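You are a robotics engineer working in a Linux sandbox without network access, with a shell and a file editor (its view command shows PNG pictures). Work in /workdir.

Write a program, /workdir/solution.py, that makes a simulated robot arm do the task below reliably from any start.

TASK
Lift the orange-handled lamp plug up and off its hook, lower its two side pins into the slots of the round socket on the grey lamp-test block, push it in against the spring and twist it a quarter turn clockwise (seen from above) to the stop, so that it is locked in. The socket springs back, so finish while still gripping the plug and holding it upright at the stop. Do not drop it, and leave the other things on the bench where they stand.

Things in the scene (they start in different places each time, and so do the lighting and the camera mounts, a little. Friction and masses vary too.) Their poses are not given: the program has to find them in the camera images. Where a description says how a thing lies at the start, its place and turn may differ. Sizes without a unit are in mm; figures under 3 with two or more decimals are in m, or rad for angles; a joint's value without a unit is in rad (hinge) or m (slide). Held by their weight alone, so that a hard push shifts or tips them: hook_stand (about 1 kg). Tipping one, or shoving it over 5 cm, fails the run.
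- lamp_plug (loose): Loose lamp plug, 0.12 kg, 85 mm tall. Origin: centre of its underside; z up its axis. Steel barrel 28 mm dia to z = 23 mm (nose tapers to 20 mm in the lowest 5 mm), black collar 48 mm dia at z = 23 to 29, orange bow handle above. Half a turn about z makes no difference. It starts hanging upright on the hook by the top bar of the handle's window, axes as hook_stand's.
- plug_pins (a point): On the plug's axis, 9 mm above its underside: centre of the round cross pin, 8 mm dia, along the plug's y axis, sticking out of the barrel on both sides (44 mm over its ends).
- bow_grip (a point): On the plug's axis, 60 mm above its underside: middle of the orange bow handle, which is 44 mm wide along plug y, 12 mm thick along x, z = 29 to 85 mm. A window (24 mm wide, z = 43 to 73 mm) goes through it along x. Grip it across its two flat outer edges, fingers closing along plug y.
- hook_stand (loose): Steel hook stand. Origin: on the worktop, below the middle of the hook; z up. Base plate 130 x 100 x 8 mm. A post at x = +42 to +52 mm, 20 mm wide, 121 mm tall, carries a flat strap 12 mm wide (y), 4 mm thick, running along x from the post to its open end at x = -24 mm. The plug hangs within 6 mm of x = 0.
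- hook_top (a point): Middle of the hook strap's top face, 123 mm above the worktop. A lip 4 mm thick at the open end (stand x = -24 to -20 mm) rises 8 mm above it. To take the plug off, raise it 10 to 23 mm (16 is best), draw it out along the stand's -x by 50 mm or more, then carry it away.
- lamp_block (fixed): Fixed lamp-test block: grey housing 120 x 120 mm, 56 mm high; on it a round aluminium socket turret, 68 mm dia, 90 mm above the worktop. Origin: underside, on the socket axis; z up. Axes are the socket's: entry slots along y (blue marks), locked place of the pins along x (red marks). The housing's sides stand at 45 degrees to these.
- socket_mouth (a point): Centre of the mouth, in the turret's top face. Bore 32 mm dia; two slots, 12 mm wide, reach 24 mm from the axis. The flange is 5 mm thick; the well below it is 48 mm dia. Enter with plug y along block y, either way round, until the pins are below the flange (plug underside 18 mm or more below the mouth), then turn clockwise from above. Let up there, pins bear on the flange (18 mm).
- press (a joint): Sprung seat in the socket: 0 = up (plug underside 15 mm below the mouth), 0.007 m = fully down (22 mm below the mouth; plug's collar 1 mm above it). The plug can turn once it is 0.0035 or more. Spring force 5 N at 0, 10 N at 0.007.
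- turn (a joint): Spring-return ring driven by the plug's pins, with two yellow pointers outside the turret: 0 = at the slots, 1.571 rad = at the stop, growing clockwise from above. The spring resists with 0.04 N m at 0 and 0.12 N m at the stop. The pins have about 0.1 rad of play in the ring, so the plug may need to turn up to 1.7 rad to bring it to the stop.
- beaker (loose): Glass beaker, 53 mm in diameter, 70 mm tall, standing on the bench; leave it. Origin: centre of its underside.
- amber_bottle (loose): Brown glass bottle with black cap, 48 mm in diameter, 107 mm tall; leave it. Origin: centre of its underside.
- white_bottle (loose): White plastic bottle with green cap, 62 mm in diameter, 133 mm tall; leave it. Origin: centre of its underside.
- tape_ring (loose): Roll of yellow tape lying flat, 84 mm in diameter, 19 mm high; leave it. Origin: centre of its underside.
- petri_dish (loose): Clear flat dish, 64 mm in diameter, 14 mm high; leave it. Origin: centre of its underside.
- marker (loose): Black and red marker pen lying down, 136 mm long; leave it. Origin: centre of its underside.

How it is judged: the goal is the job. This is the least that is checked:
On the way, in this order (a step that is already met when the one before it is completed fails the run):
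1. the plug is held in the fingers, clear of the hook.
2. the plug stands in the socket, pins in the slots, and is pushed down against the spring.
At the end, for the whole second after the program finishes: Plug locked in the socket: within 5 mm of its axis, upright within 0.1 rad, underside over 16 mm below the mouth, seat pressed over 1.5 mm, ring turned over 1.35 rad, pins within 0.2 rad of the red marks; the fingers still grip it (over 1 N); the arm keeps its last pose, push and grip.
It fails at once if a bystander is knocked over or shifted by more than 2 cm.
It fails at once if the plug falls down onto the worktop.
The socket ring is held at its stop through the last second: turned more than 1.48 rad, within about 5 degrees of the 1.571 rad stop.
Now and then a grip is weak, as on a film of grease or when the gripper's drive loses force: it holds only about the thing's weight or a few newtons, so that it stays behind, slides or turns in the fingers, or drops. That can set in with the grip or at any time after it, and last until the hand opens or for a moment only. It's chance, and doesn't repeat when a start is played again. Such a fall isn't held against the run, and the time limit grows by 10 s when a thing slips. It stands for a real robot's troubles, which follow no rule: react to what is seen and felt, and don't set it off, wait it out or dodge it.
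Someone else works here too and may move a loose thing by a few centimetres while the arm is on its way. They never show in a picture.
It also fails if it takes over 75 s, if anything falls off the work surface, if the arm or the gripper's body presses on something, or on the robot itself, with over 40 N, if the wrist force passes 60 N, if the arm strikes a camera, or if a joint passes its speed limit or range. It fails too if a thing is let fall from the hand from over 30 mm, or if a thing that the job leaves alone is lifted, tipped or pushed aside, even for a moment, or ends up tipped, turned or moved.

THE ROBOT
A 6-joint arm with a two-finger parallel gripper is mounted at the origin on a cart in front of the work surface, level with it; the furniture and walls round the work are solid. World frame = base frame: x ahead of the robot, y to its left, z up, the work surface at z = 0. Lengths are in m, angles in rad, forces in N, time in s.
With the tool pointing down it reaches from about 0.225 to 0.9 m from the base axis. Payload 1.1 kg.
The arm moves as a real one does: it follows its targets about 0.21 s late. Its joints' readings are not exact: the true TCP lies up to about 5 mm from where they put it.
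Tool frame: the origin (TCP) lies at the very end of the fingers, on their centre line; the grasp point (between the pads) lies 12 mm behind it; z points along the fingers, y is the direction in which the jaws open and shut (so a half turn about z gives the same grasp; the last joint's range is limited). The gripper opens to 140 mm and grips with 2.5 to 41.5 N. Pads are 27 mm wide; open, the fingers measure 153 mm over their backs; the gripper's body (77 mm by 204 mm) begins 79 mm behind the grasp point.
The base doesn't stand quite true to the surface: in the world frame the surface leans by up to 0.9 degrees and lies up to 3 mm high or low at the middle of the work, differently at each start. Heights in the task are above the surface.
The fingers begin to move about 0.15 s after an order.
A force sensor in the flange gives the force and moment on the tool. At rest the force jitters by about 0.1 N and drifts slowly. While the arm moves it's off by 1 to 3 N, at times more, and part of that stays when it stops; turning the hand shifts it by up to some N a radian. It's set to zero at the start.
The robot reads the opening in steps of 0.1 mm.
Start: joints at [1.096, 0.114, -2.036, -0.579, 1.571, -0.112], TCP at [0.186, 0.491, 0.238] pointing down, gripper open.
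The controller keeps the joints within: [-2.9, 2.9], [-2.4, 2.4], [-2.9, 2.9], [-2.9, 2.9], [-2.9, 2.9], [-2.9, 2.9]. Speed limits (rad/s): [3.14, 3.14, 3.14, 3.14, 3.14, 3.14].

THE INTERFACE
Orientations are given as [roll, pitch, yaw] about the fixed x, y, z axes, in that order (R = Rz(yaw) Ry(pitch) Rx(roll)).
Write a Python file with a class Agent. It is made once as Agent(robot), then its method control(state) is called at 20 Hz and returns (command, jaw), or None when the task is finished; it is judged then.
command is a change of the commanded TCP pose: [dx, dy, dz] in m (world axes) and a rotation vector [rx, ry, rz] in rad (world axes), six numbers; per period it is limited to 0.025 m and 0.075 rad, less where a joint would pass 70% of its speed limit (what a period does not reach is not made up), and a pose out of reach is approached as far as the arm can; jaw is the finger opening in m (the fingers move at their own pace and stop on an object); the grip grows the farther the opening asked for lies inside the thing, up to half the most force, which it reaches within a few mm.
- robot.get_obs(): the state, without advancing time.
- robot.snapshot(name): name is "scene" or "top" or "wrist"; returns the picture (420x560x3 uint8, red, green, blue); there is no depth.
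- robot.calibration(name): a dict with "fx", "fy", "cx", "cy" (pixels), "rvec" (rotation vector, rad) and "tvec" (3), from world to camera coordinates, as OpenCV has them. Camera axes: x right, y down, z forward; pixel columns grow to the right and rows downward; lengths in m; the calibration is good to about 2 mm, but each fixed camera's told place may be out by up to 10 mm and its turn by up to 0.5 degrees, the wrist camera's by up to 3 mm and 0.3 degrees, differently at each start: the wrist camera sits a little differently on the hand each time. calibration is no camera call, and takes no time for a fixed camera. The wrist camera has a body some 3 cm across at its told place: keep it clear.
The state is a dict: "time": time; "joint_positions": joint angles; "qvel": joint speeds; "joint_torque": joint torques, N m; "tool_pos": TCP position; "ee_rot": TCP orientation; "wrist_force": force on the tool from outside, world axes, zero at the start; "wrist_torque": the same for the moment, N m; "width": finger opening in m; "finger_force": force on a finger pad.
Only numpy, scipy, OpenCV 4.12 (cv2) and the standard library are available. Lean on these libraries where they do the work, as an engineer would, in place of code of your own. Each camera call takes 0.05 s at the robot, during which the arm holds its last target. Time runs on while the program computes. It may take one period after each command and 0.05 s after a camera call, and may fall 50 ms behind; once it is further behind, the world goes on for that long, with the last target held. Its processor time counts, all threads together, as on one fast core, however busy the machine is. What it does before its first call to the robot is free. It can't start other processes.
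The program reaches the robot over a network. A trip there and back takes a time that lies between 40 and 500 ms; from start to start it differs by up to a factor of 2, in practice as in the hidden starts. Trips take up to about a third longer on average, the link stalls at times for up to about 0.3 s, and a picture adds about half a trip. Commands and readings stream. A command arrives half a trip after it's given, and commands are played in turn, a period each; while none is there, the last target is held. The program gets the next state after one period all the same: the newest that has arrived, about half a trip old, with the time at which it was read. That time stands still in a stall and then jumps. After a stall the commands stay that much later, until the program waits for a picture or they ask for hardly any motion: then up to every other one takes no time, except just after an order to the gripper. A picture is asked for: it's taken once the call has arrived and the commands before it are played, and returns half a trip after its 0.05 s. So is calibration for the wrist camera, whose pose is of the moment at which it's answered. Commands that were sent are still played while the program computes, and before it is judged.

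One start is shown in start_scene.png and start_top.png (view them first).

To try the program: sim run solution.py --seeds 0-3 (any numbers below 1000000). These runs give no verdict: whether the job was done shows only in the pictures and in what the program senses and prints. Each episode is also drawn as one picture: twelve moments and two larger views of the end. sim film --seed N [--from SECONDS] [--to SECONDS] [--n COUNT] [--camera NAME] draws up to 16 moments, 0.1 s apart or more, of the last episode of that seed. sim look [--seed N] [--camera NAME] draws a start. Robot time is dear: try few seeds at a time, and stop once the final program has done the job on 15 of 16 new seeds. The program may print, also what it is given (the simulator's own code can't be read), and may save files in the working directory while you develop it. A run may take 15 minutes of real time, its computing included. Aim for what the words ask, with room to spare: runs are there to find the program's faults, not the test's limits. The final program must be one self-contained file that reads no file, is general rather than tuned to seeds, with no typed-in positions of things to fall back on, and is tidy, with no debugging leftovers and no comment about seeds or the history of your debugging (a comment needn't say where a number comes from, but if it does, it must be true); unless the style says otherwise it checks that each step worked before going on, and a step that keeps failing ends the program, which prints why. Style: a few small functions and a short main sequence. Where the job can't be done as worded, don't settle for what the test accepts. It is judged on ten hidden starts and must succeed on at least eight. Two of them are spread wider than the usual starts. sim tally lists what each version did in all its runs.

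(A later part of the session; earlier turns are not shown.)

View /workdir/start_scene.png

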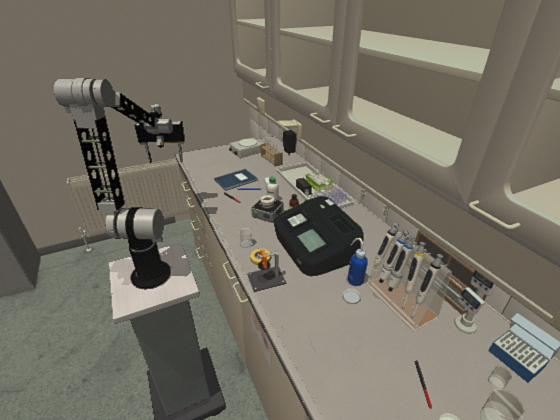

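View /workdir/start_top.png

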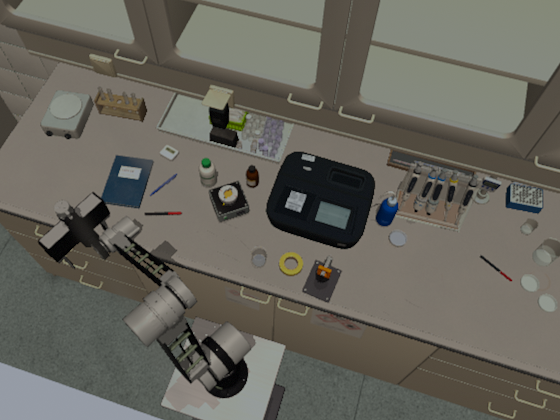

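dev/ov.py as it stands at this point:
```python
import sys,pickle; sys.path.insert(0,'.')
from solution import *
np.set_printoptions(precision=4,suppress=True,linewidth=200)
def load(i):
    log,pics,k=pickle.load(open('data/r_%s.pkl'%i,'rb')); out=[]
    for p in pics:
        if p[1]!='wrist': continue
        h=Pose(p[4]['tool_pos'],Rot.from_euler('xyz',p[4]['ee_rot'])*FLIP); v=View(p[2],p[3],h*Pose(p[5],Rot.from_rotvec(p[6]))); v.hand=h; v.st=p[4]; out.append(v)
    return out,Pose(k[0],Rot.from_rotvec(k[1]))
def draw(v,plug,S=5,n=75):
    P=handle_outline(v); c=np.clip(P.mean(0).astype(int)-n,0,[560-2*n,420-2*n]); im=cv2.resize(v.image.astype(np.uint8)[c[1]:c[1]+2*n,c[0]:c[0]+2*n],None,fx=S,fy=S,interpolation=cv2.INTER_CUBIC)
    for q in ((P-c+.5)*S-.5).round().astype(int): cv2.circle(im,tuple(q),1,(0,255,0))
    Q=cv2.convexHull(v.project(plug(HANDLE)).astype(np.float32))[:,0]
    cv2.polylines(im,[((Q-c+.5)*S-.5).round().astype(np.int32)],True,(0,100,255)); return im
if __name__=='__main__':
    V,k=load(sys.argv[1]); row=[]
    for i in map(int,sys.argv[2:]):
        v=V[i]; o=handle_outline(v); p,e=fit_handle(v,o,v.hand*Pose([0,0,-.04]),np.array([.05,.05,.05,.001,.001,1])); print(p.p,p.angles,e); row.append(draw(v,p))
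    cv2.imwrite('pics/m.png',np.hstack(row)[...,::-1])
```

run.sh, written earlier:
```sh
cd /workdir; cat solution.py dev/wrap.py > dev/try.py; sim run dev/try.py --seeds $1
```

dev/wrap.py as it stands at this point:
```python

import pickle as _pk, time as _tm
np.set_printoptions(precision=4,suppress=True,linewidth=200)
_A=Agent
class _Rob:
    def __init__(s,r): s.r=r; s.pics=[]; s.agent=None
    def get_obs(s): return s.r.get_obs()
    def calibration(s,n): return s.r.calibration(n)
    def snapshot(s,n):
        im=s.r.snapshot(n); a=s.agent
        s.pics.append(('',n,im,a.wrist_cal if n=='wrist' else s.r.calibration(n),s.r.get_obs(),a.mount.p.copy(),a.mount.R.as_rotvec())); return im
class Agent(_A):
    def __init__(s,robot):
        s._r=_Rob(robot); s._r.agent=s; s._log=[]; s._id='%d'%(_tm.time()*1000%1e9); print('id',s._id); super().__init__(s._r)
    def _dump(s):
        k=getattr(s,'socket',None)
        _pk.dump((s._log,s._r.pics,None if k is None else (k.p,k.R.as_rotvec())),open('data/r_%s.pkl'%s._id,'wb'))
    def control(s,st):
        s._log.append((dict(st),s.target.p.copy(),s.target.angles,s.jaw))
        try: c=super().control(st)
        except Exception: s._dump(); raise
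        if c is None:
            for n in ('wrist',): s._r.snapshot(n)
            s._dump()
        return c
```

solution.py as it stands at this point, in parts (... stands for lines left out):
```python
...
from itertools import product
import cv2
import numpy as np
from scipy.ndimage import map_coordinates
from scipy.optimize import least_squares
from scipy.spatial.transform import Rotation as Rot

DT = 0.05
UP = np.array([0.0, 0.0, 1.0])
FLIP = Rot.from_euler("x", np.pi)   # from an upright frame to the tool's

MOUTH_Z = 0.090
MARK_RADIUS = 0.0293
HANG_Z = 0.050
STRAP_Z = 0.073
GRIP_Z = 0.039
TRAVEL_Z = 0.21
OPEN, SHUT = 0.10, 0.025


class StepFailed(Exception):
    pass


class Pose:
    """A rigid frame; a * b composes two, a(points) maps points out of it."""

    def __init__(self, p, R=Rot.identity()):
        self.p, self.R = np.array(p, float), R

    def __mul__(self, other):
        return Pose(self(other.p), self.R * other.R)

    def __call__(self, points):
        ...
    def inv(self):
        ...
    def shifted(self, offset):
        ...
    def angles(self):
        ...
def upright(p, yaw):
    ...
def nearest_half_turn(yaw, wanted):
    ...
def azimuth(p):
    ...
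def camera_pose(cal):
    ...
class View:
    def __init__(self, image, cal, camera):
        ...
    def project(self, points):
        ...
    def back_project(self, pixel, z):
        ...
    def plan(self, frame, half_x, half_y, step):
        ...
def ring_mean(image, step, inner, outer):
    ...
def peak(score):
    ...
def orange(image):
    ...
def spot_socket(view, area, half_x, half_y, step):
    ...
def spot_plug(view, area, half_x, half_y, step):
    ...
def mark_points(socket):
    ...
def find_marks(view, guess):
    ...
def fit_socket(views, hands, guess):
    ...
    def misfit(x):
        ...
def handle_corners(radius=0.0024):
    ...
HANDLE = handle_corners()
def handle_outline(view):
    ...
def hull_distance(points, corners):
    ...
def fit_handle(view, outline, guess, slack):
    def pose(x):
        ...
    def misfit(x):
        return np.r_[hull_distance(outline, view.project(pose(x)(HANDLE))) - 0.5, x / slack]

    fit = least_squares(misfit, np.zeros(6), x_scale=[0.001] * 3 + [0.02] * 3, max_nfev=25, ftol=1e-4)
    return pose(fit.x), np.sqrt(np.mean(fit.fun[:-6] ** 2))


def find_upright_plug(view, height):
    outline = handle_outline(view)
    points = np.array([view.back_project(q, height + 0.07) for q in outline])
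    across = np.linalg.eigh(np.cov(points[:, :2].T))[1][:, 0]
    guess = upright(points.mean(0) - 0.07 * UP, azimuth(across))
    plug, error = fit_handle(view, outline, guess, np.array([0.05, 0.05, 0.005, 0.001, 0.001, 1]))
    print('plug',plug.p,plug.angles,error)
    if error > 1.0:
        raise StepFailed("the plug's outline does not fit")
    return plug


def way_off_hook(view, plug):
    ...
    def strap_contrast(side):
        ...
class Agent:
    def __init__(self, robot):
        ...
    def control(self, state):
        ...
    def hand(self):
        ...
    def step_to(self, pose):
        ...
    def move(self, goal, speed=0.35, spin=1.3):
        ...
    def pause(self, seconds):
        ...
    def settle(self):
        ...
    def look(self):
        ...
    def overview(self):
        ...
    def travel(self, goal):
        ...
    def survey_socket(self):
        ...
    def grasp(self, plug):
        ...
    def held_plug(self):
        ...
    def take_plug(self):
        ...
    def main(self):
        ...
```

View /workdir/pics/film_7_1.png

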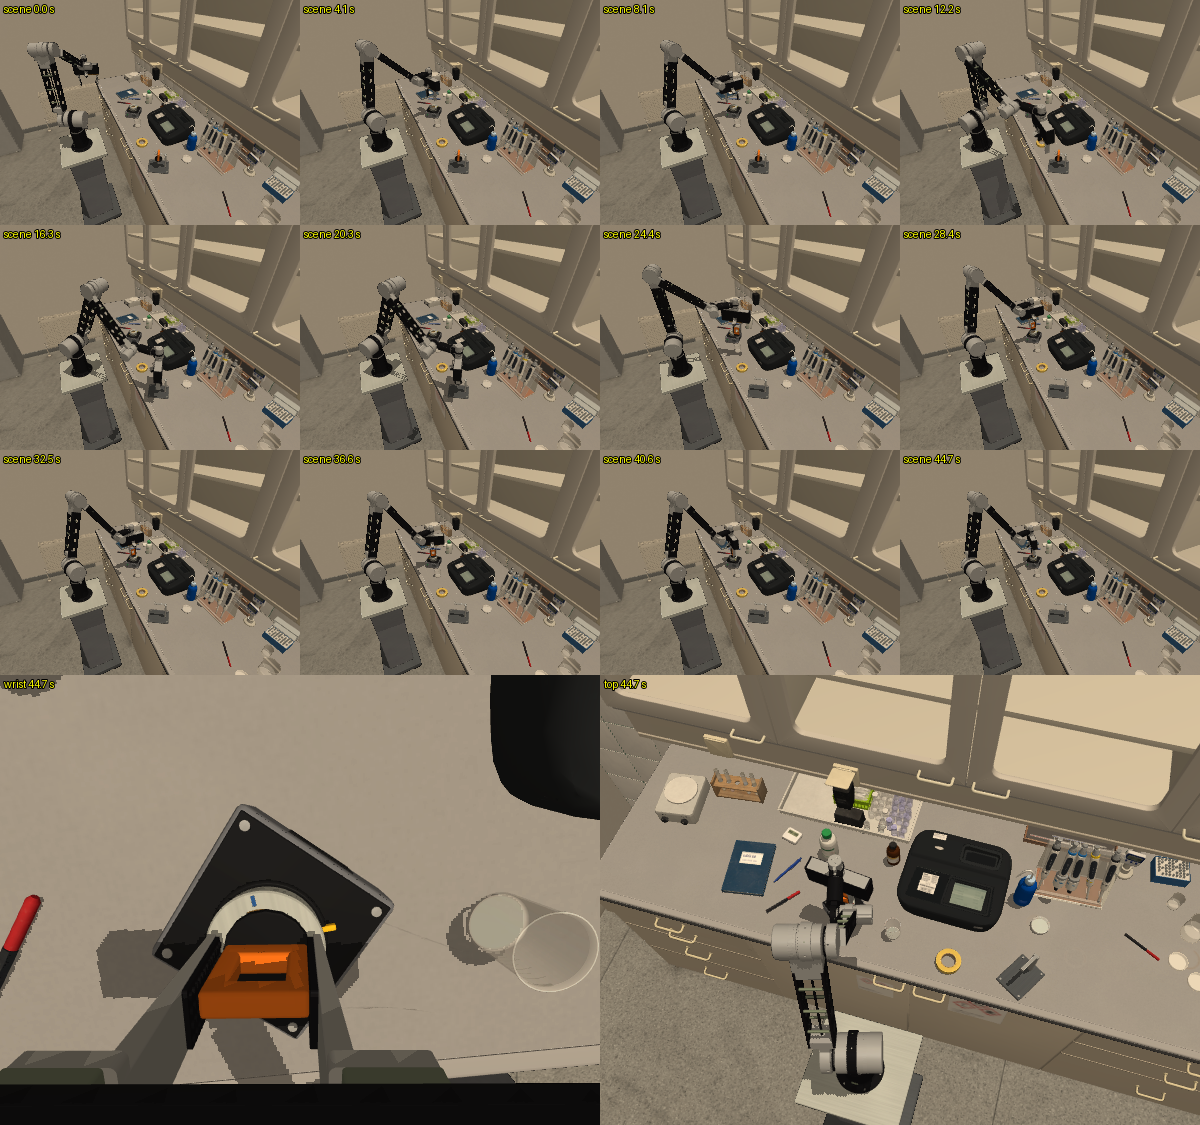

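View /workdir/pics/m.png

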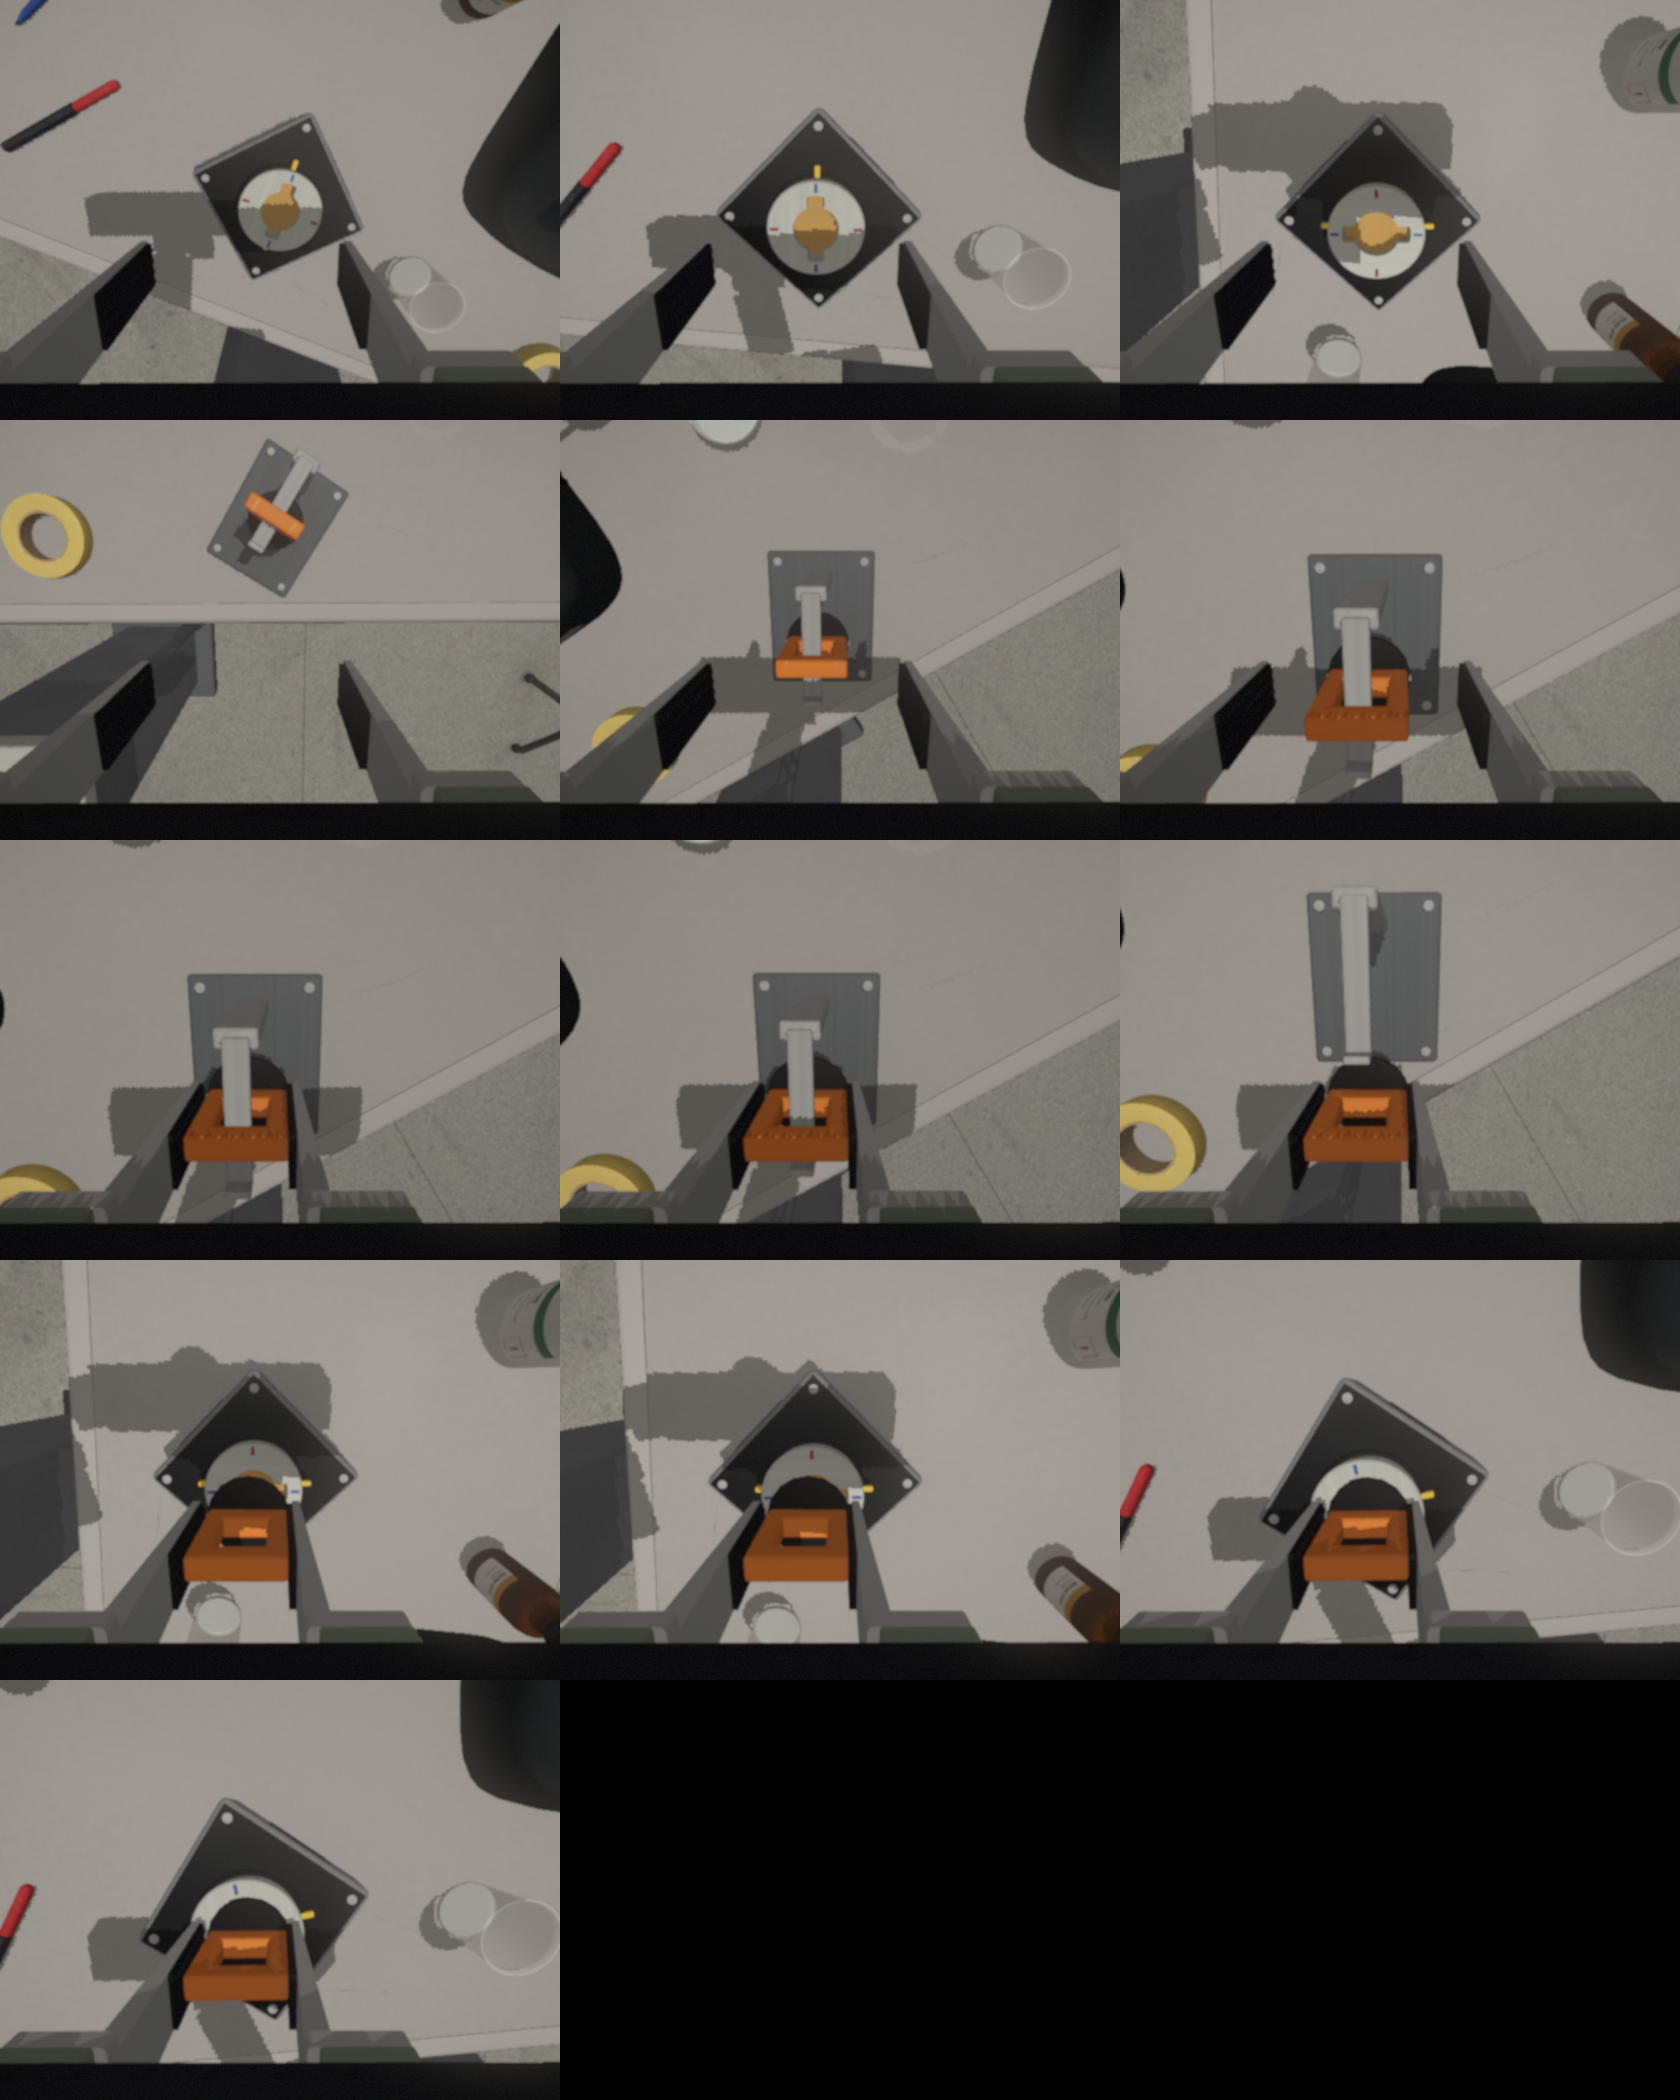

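```bash
cd /workdir; cat > dev/ptr.py <<'E'
import sys,glob; sys.path.insert(0,'dev')
from ov import *
V,k=load('225266656'); row=[]
for i in (1,2,11):
    v=V[i]
    if i<3: v=View(v.image,v.cal,v.hand*(V[5].hand.inv()*V[5].camera))
    for z in (-.008,-.014,-.02):
        plan,cells=v.plan(k*Pose([0,0,z]),.06,.06,.0003); r,g,b=np.moveaxis(plan,2,0)
        rad=np.linalg.norm(cells,axis=2); m=(g-b>.4*g)&(g>.7*r)&(g>50)&(rad>.034)&(rad<.055)
        n,lab,st,cen=cv2.connectedComponentsWithStats(m.astype(np.uint8))
        print(i,z,[((cells[lab==j].mean(0)[:2]*1000).round(1),(rad[lab==j].max()*1000).round(1),st[j,4]) for j in range(1,n) if st[j,4]>30])
        if z==-.014: row.append(plan.astype(np.uint8))
cv2.imwrite('pics/m.png',np.hstack(row)[...,::-1])
E
python3 dev/ptr.py
```

View /workdir/pics/m.png

```text
1 -0.008 [(array([ -0.6, -39.7]), np.float64(44.4), np.int32(492))]
1 -0.014 [(array([ -0.2, -38.7]), np.float64(43.5), np.int32(521))]
1 -0.02 [(array([  0.1, -38.2]), np.float64(42.6), np.int32(493))]
2 -0.008 [(array([  4., -38.]), np.float64(41.7), np.int32(378)), (array([ 3.7, 38.1]), np.float64(40.9), np.int32(300))]
2 -0.014 [(array([  2. , -38.6]), np.float64(42.1), np.int32(397)), (array([ 1.7, 39.4]), np.float64(42.1), np.int32(319))]
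2 -0.02 [(array([  0.1, -39.2]), np.float64(42.9), np.int32(416)), (array([-0.3, 40.8]), np.float64(43.6), np.int32(335))]
11 -0.008 [(array([-38.5,  -2.9]), np.float64(42.8), np.int32(499))]
11 -0.014 [(array([-38.6,  -0.8]), np.float64(42.9), np.int32(528))]
11 -0.02 [(array([-38.7,   1.2]), np.float64(43.0), np.int32(552))]
```

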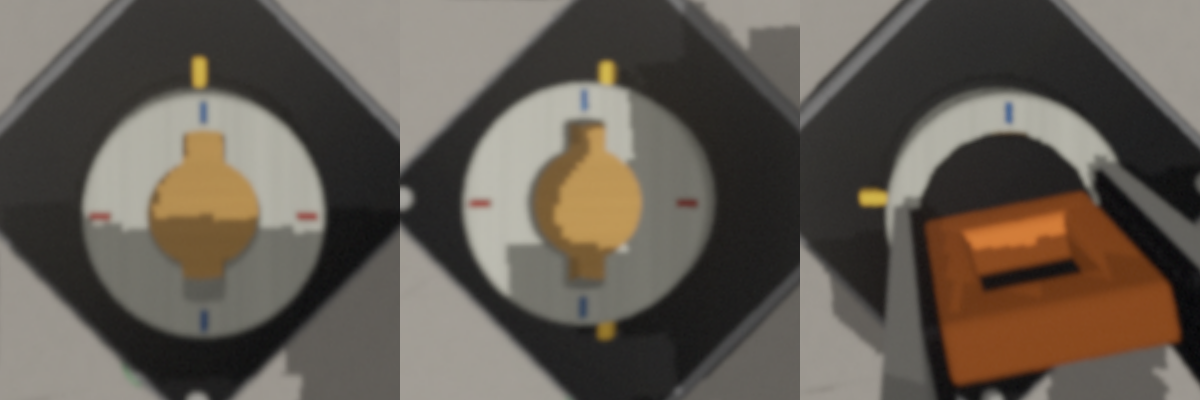

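```bash
cd /workdir; python3 - <<'E'
s=open('solution.py').read()
a=s.index('class Agent')
s=s[:a]+'''def ring_angle(view, socket):
    """How far the ring's yellow pointers have turned clockwise from the slots."""
    plan, cells = view.plan(socket * Pose(-POINTER_DEPTH * UP), 0.05, 0.05, 0.0004)
    r, g, b = np.moveaxis(plan, 2, 0)
    yellow = (g - b > 0.4 * g) & (g > 0.7 * r) & (g > 35) & (abs(np.linalg.norm(cells, axis=2) - 0.04) < 0.004)
    count, labels, stats, _ = cv2.connectedComponentsWithStats(yellow.astype(np.uint8))
    if count < 2 or stats[1:, cv2.CC_STAT_AREA].max() < 60:
        raise StepFailed("no pointer of the ring is in view")
    pointer = cells[labels == 1 + stats[1:, cv2.CC_STAT_AREA].argmax()].mean(0)
    return nearest_half_turn(np.pi / 2 - azimuth(pointer), np.pi / 4)


def tilt(pose):
    return np.arccos(np.clip(pose.R.apply(UP)[2], -1, 1))


class Arm:
    """Motion and sensing. The methods that take time are generators of 20 Hz commands."""

    def __init__(self, robot):
        self.robot, self.state, self.jaw = robot, robot.get_obs(), OPEN
        self.target = self.hand
        self.wrist_cal = robot.calibration("wrist")
        self.mount = self.hand.inv() * camera_pose(self.wrist_cal)

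    @property
    def hand(self):
        """The TCP's frame, turned so that z is up when the fingers point down."""
        return Pose(self.state["tool_pos"], Rot.from_euler("xyz", self.state["ee_rot"]) * FLIP)

    def move(self, goal, speed=0.35, spin=1.3, held=Pose([0, 0, 0]), until=lambda: False):
        """Bring the frame `held` of the hand smoothly to goal; True if `until` cut the move short."""
        start = self.target * held
        shift, turn = goal.p - start.p, goal.angles - start.angles
        distance, angle = np.linalg.norm(shift), np.linalg.norm(turn)
        duration = np.pi / 2 * max(distance / speed, angle / spin, np.sqrt(distance) * 1.2)
        for u in (1 - np.cos(np.linspace(0, np.pi, int(duration / DT) + 2)[1:])) / 2:
            if until():
                return True
            last = self.target
            self.target = Pose(start.p + u * shift, Rot.from_euler("xyz", start.angles + u * turn)) * held.inv()
            yield np.r_[self.target.p - last.p, (self.target.R * last.R.inv()).as_rotvec()]
        return False

    def travel(self, goal, until=lambda: False):
        """Move up, across above the things on the bench, and down."""
        rise, drop = (max(TRAVEL_Z - pose.p[2], 0) * UP for pose in (self.target, goal))
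        for pose in (self.target.shifted(rise), goal.shifted(drop), goal):
            if (yield from self.move(pose, until=until)):
                return

    def settle(self, seconds=0.45, until=lambda: False):
        """Wait for the arm to stop. Later moves start from where it is, which cancels its sag under load."""
        start = self.state["time"]
        while self.state["time"] < start + seconds + (1.5 if abs(self.state["qvel"]).max() > 0.012 else 0):
            yield np.zeros(6)
        self.target = self.hand

    def set_jaw(self, opening):
        self.jaw = opening
        yield from self.settle(0.8)

    def look(self):
        yield from self.settle()
        image = self.robot.snapshot("wrist")
        self.state = self.robot.get_obs()
        self.target = self.hand
        return View(image, self.wrist_cal, self.hand * self.mount)

    def overview(self):
        cal = self.robot.calibration("top")
        return View(self.robot.snapshot("top"), cal, camera_pose(cal))

    def empty(self):
        return self.state["width"] < HANDLE_WIDTH - 0.012

    def grip_is_firm(self):
        return abs(self.state["width"] - HANDLE_WIDTH) < 0.001 and self.state["finger_force"] > 10


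class Agent(Arm):
    def __init__(self, robot):
        super().__init__(robot)
        self.steps = self.main()

    def control(self, state):
        self.state = state
        try:
            return next(self.steps), self.jaw
        except StopIteration:
            return None
        except StepFailed as why:
            print("Giving up:", why)
            return None

    def retry(self, step, undo=None, tries=3):
        for left in reversed(range(tries)):
            try:
                return (yield from step())
            except StepFailed as why:
                if not left or isinstance(why, Dropped):
                    raise
                print(f"{step.__name__}: {why}; trying again")
            if undo:
                yield from undo()

    def survey_socket(self):
        rough = spot_socket(self.overview(), Pose([0.55, 0, MOUTH_Z]), 0.3, 0.65, 0.003)
        yield from self.travel(upright(rough + 0.09 * UP, azimuth(rough)))
        _, socket = find_marks((yield from self.look()), rough)
        views, hands = [], []
        for turn in (-np.pi / 2, 0):
            yield from self.move(socket * upright(0.05 * UP, turn))
            views.append((yield from self.look()))
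            hands.append(self.hand)
        self.socket, offset = fit_socket(views, hands, socket)
        self.mount = self.mount.shifted(offset)

    def find_hook(self):
        rough = spot_plug(self.overview(), Pose([0.55, 0, HANG_Z + 0.075]), 0.3, 0.65, 0.003)
        yield from self.travel(upright([rough[0] - self.mount.p[0], rough[1], TRAVEL_Z], 0))
        view = yield from self.look()
        plug = find_upright_plug(view, HANG_Z, 0)
        out = way_off_hook(view, plug)
        self.plug = upright(plug.p, nearest_half_turn(plug.angles[2], azimuth(plug.p) / 2))
        yield from self.approach(0.105, 0.008)
        self.out = upright([0, 0, 0], nearest_half_turn(self.plug.angles[2], azimuth(out)))([1, 0, 0])

    def approach(self, height, tolerance):
        """Bring the open fingers to a height on the plug's axis, following the plug if it has moved."""
        for _ in range(4):
            before = self.plug
            yield from self.move(upright(before.p + height * UP, before.angles[2]), speed=0.15)
            self.plug = find_upright_plug((yield from self.look()), before.p[2], before.angles[2])
            if np.linalg.norm(self.plug.p - before.p) < tolerance and abs(self.plug.angles[2] - before.angles[2]) < 0.05:
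                return
        raise StepFailed("the plug does not stay put")

    def grasp(self):
        yield from self.approach(GRIP_Z, 0.003)
        yield from self.set_jaw(SHUT)
        self.held = self.hand.inv() * self.plug
        print('grip',self.state['time'],self.state['width'],self.state['finger_force'],self.held.p,self.held.angles)
        if not self.grip_is_firm():
            raise StepFailed("the fingers have no firm grip")

    def measure_grip(self):
        """Update the plug's pose in the hand; return the picture and how far the plug has slid."""
        view = yield from self.look()
        if self.empty():
            raise Dropped("the plug has left the fingers")
        plug, error = fit_handle(view, handle_outline(view), self.hand * self.held, np.array([0.02, 0.02, 0.02, 0.005, 0.02, 0.1]))
        before, self.held = self.held, self.hand.inv() * plug
        print('held',self.state['time'],self.held.p,self.held.angles,error,self.state['finger_force'])
        if error > 1.0:
            raise StepFailed("the plug's outline does not fit")
        return view, np.linalg.norm(self.held.p - before.p)

    def unhook(self):
        yield from self.grasp()
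        yield from self.move(self.target.shifted(0.016 * UP), speed=0.05)
        _, slid = yield from self.measure_grip()
        if slid > 0.005 or not self.grip_is_firm():
            raise StepFailed("the plug did not come up with the hand")
        yield from self.move(self.target.shifted(0.058 * self.out), speed=0.08)
        yield from self.measure_grip()
        if ((self.hand * self.held)(STRAP_Z * UP) - self.plug.p) @ self.out < 0.04:
            raise StepFailed("the plug caught on the hook")

    def hang_back(self):
        above = self.plug.p + GRIP_Z * UP
        yield from self.move(Pose([above[0], above[1], self.target.p[2]], self.target.R), speed=0.08)
        yield from self.move(Pose(above, self.target.R), speed=0.05)
        yield from self.set_jaw(OPEN)

    def in_socket(self, depth, turn=0.0):
        return self.socket * upright(-depth * UP, -turn)

    def plug_in_socket(self):
        return self.socket.inv() * self.hand * self.held

    def push(self):
        return self.state["wrist_force"][2] - self.tare

    def insert(self):
        for _ in range(3):
            yield from self.move(self.in_socket(-0.008), speed=0.1, held=self.held)
            _, slid = yield from self.measure_grip()
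            if slid < 0.003:
                break
        self.tare = self.state["wrist_force"][2]
        yield from self.move(self.in_socket(-0.002), speed=0.03, held=self.held)
        yield from self.move(self.in_socket(0.012), speed=0.012, held=self.held, until=lambda: self.push() > 3.5)
        yield from self.settle()
        print('inserted',self.plug_in_socket().p,self.push())
        if self.push() > 3 and self.plug_in_socket().p[2] > -0.0105:
            raise StepFailed("the plug does not enter the socket")

    def press(self):
        turn = max(-self.plug_in_socket().angles[2], 0)
        if not (yield from self.move(self.in_socket(0.022, turn), speed=0.008, held=self.held, until=lambda: self.push() > 3.5)):
            raise StepFailed("the seat's spring is not felt")
        contact = -self.plug_in_socket().p[2]
        self.depth = min(contact + 0.0055, 0.023)
        for _ in range(2):
            yield from self.move(self.in_socket(self.depth, turn), speed=0.01, held=self.held)
            yield from self.settle()
        print('pressed',self.state['time'],contact,self.plug_in_socket().p,self.push())
        if self.push() < 7.3:
            raise StepFailed("the seat is not pressed far enough")

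    def twist(self):
        yield from self.move(self.in_socket(self.depth, 1.58), spin=0.9, held=self.held, until=lambda: not self.grip_is_firm())
        yield from self.settle()
        spring = self.state["wrist_torque"][2]
        if not self.grip_is_firm():
            raise StepFailed("the grip gave way")
        felt = yield from self.move(self.in_socket(self.depth, 1.8), spin=0.15, held=self.held,
                                    until=lambda: self.state["wrist_torque"][2] > spring + 0.08)
        stop = -self.plug_in_socket().angles[2]
        print('stop',felt,stop,spring)
        yield from self.move(self.in_socket(self.depth, min(stop, 1.74)), spin=0.3, held=self.held)

    def check_locked(self):
        view, _ = yield from self.measure_grip()
        plug, ring = self.plug_in_socket(), ring_angle(view, self.socket)
        print('locked',self.state['time'],plug.p,plug.angles,ring,self.push(),self.state['wrist_torque'])
        if ring < 1.52 or abs(plug.angles[2] + np.pi / 2) > 0.19:
            raise StepFailed("the ring is not at its stop")
        if plug.p[2] > -0.016 or tilt(plug) > 0.07 or not self.grip_is_firm():
            raise StepFailed("the plug is not held upright and down")

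    def lock(self):
        yield from self.press()
        yield from self.twist()
        yield from self.check_locked()

    def regrip(self):
        """Let the socket spring back under the hand, leave the plug standing in it and take hold again."""
        yield from self.move(self.in_socket(-self.plug_in_socket().p[2]), spin=0.9, held=self.held)
        yield from self.move(self.in_socket(0.014), speed=0.02, held=self.held)
        yield from self.set_jaw(OPEN)
        self.plug = self.in_socket(0.015)
        self.tare = self.state["wrist_force"][2] - PLUG_WEIGHT
        yield from self.retry(self.grasp, lambda: self.set_jaw(OPEN))

    def main(self):
        yield from self.retry(self.survey_socket)
        yield from self.retry(self.find_hook)
        yield from self.retry(self.unhook, undo=self.hang_back)
        yield from self.travel(self.in_socket(-0.02) * self.held.inv(), until=self.empty)
        yield from self.retry(self.insert)
        yield from self.retry(self.lock, undo=self.regrip)
        print("The plug is locked in and held at the stop.")
'''
s=s.replace('''class StepFailed(Exception):
    pass
''','''class StepFailed(Exception):
    pass


class Dropped(StepFailed):
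    pass
''')
s=s.replace("MARK_RADIUS = 0.0293","MARK_RADIUS = 0.029\nPOINTER_DEPTH = 0.020\nHANDLE_WIDTH = 0.044\nPLUG_WEIGHT = 1.2")
s=s.replace("def find_upright_plug(view, height):","def find_upright_plug(view, height, yaw):").replace("0.07 * UP, azimuth(across))","0.07 * UP, nearest_half_turn(azimuth(across), yaw))")
open('solution.py','w').write(s)
E
bash dev/run.sh 2-5
```

```text
seed 2: ran (24.31 s)
  peaks (forces smoothed over 0.04 s; joint_speed as a share of its limit): {'wrist_N': 28.16, 'joint_speed': 0.4}
  printed:
    id 225600313
    survey_socket: a mark on the socket is hidden; trying again
    survey_socket: a mark on the socket is hidden; trying again
    Giving up: a mark on the socket is hidden
seed 3: ran (23.82 s)
  peaks (forces smoothed over 0.04 s; joint_speed as a share of its limit): {'wrist_N': 1.35, 'joint_speed': 0.4}
  printed:
    id 225600313
    survey_socket: a mark on the socket is hidden; trying again
    survey_socket: a mark on the socket is hidden; trying again
    Giving up: a mark on the socket is hidden
seed 4: ran (21.93 s, 0.06 s of it while the program computed)
  peaks (forces smoothed over 0.04 s; joint_speed as a share of its limit): {'wrist_N': 0.75, 'joint_speed': 0.4}
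  printed:
    id 225600313
    socket [0.5489 0.2831 0.0882 1.4515 0.0007 0.0006] 0.1461874227081587
    plug [ 0.5184 -0.4695  0.0144] [-0.      0.     -0.5497] 2.7687874156427035
    find_hook: the plug's outline does not fit; trying again
    plug [0.6879 0.1446 0.0404] [0.0001 0.0089 0.6928] 5.85435697401404
    find_hook: the plug's outline does not fit; trying again
    plug [ 0.5176 -0.4781  0.0124] [-0.     -0.0019  0.7479] 3.2652409672384417
    Giving up: the plug's outline does not fit
seed 5: ran (20.92 s, 0.05 s of it while the program computed)
  peaks (forces smoothed over 0.04 s; joint_speed as a share of its limit): {'wrist_N': 0.89, 'joint_speed': 0.4}
  printed:
    id 225600315
    socket [ 0.4658  0.2773  0.0885  1.3863 -0.0008  0.0013] 0.13295110777496771
    find_hook: the plug is not in view; trying again
    plug [0.6658 0.1526 0.0633] [0.0002 0.0115 0.8247] 7.452635100839315
    find_hook: the plug's outline does not fit; trying again
    Giving up: the plug is not in view
seed 2 drawn, picture: /workdir/pics/film_11_2.png
seed 3 drawn, picture: /workdir/pics/film_11_3.png
seed 4 drawn, picture: /workdir/pics/film_11_4.png
seed 5 drawn, picture: /workdir/pics/film_11_5.png
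4 run
```

View /workdir/pics/film_11_2.png

```bash
cd /workdir; sed -i "s/s._id='%d'%(_tm.time()\*1000%1e9)/s._id='%d_%d'%(_tm.time()%1e5,robot.calibration('top')['tvec'][0]*1e6%1000)/" dev/wrap.py; ls data; cat > dev/tops.py <<'E'
import sys,glob,pickle; sys.path.insert(0,'.')
from solution import *
np.set_printoptions(precision=3,suppress=True,linewidth=200)
o=[]
for f in sys.argv[1:]:
    log,pics=pickle.load(open(f,'rb'))[:2]
    for p in [p for p in pics if p[1]=='top'][::2]:
        v=View(p[2],p[3],camera_pose(p[3])); im=p[2].copy()
        for fn,z,c in((spot_socket,.09,(0,255,0)),(spot_plug,.125,(255,0,255))):
            try: q=fn(v,Pose([.55,0,z]),.3,.65,.003); cv2.circle(im,tuple(v.project(q).astype(int)),14,c); print(f,q)
            except StepFailed as e: print(e)
        o.append(im)
while len(o)%3: o.append(o[0]*0)
cv2.imwrite('pics/m.png',np.vstack([np.hstack(o[i:i+3]) for i in range(0,len(o),3)])[...,::-1])
E
python3 dev/tops.py data/r_2256*
```

View /workdir/pics/m.png

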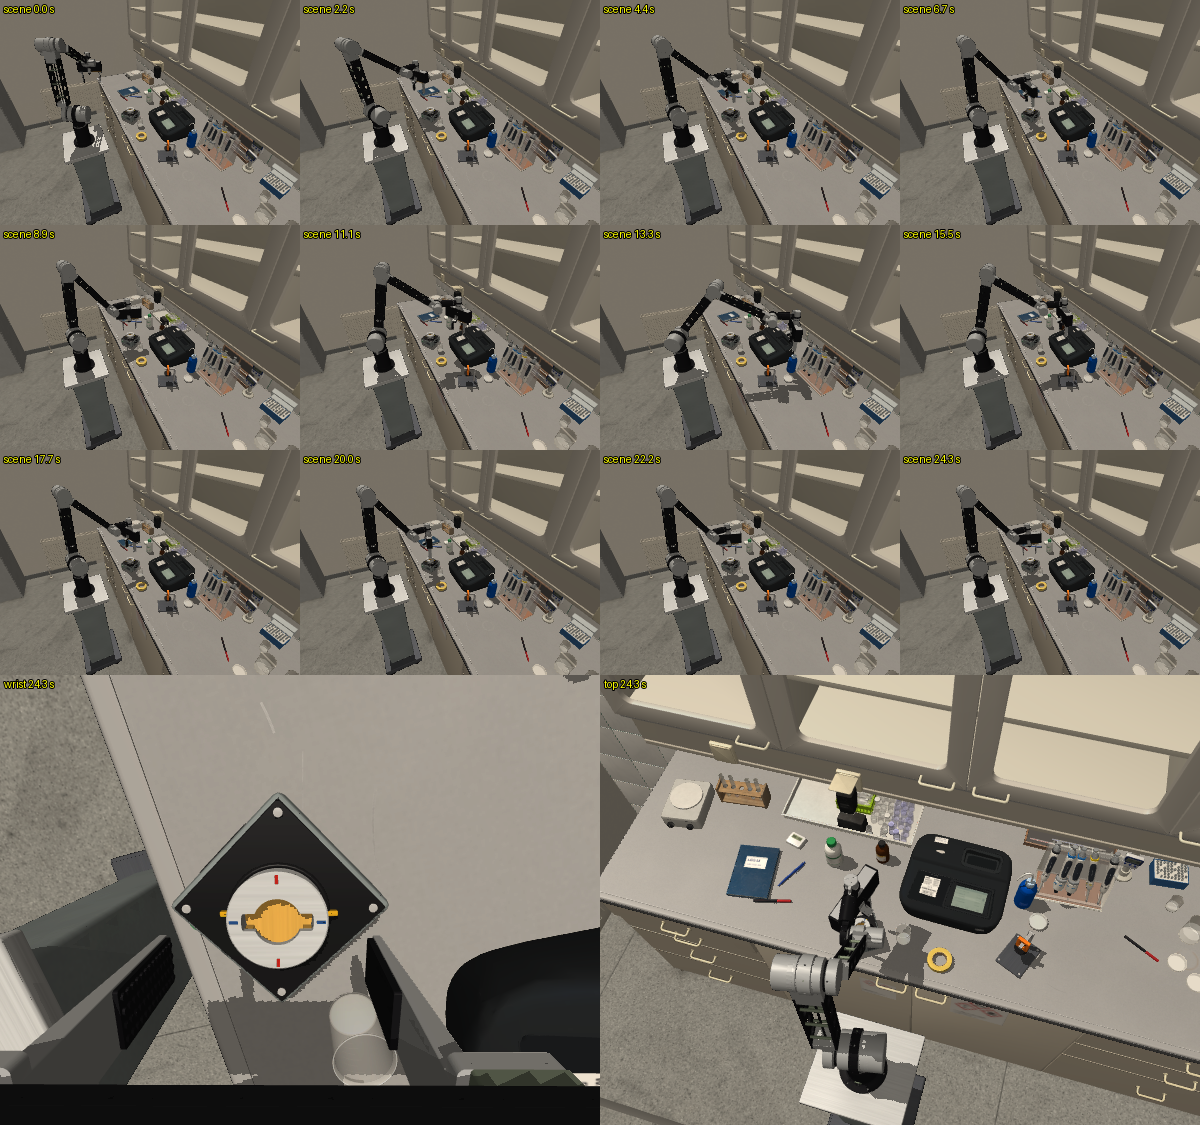

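```text
c1_1799224896681.pkl
c1_1799224896692.pkl
c1_1799224898911.pkl
probe_1799224759060.pkl
probe_1799224759901.pkl
r_225190401.pkl
r_225266656.pkl
r_225600313.pkl
r_225600315.pkl
data/r_225600313.pkl [0.43  0.142 0.09 ]
data/r_225600313.pkl [ 0.499 -0.386  0.125]
data/r_225600313.pkl [0.43  0.142 0.09 ]
data/r_225600313.pkl [ 0.496 -0.386  0.125]
data/r_225600315.pkl [0.463 0.274 0.09 ]
data/r_225600315.pkl [ 0.4   -0.344  0.125]
data/r_225600315.pkl [0.463 0.274 0.09 ]
data/r_225600315.pkl [0.64  0.142 0.125]
```

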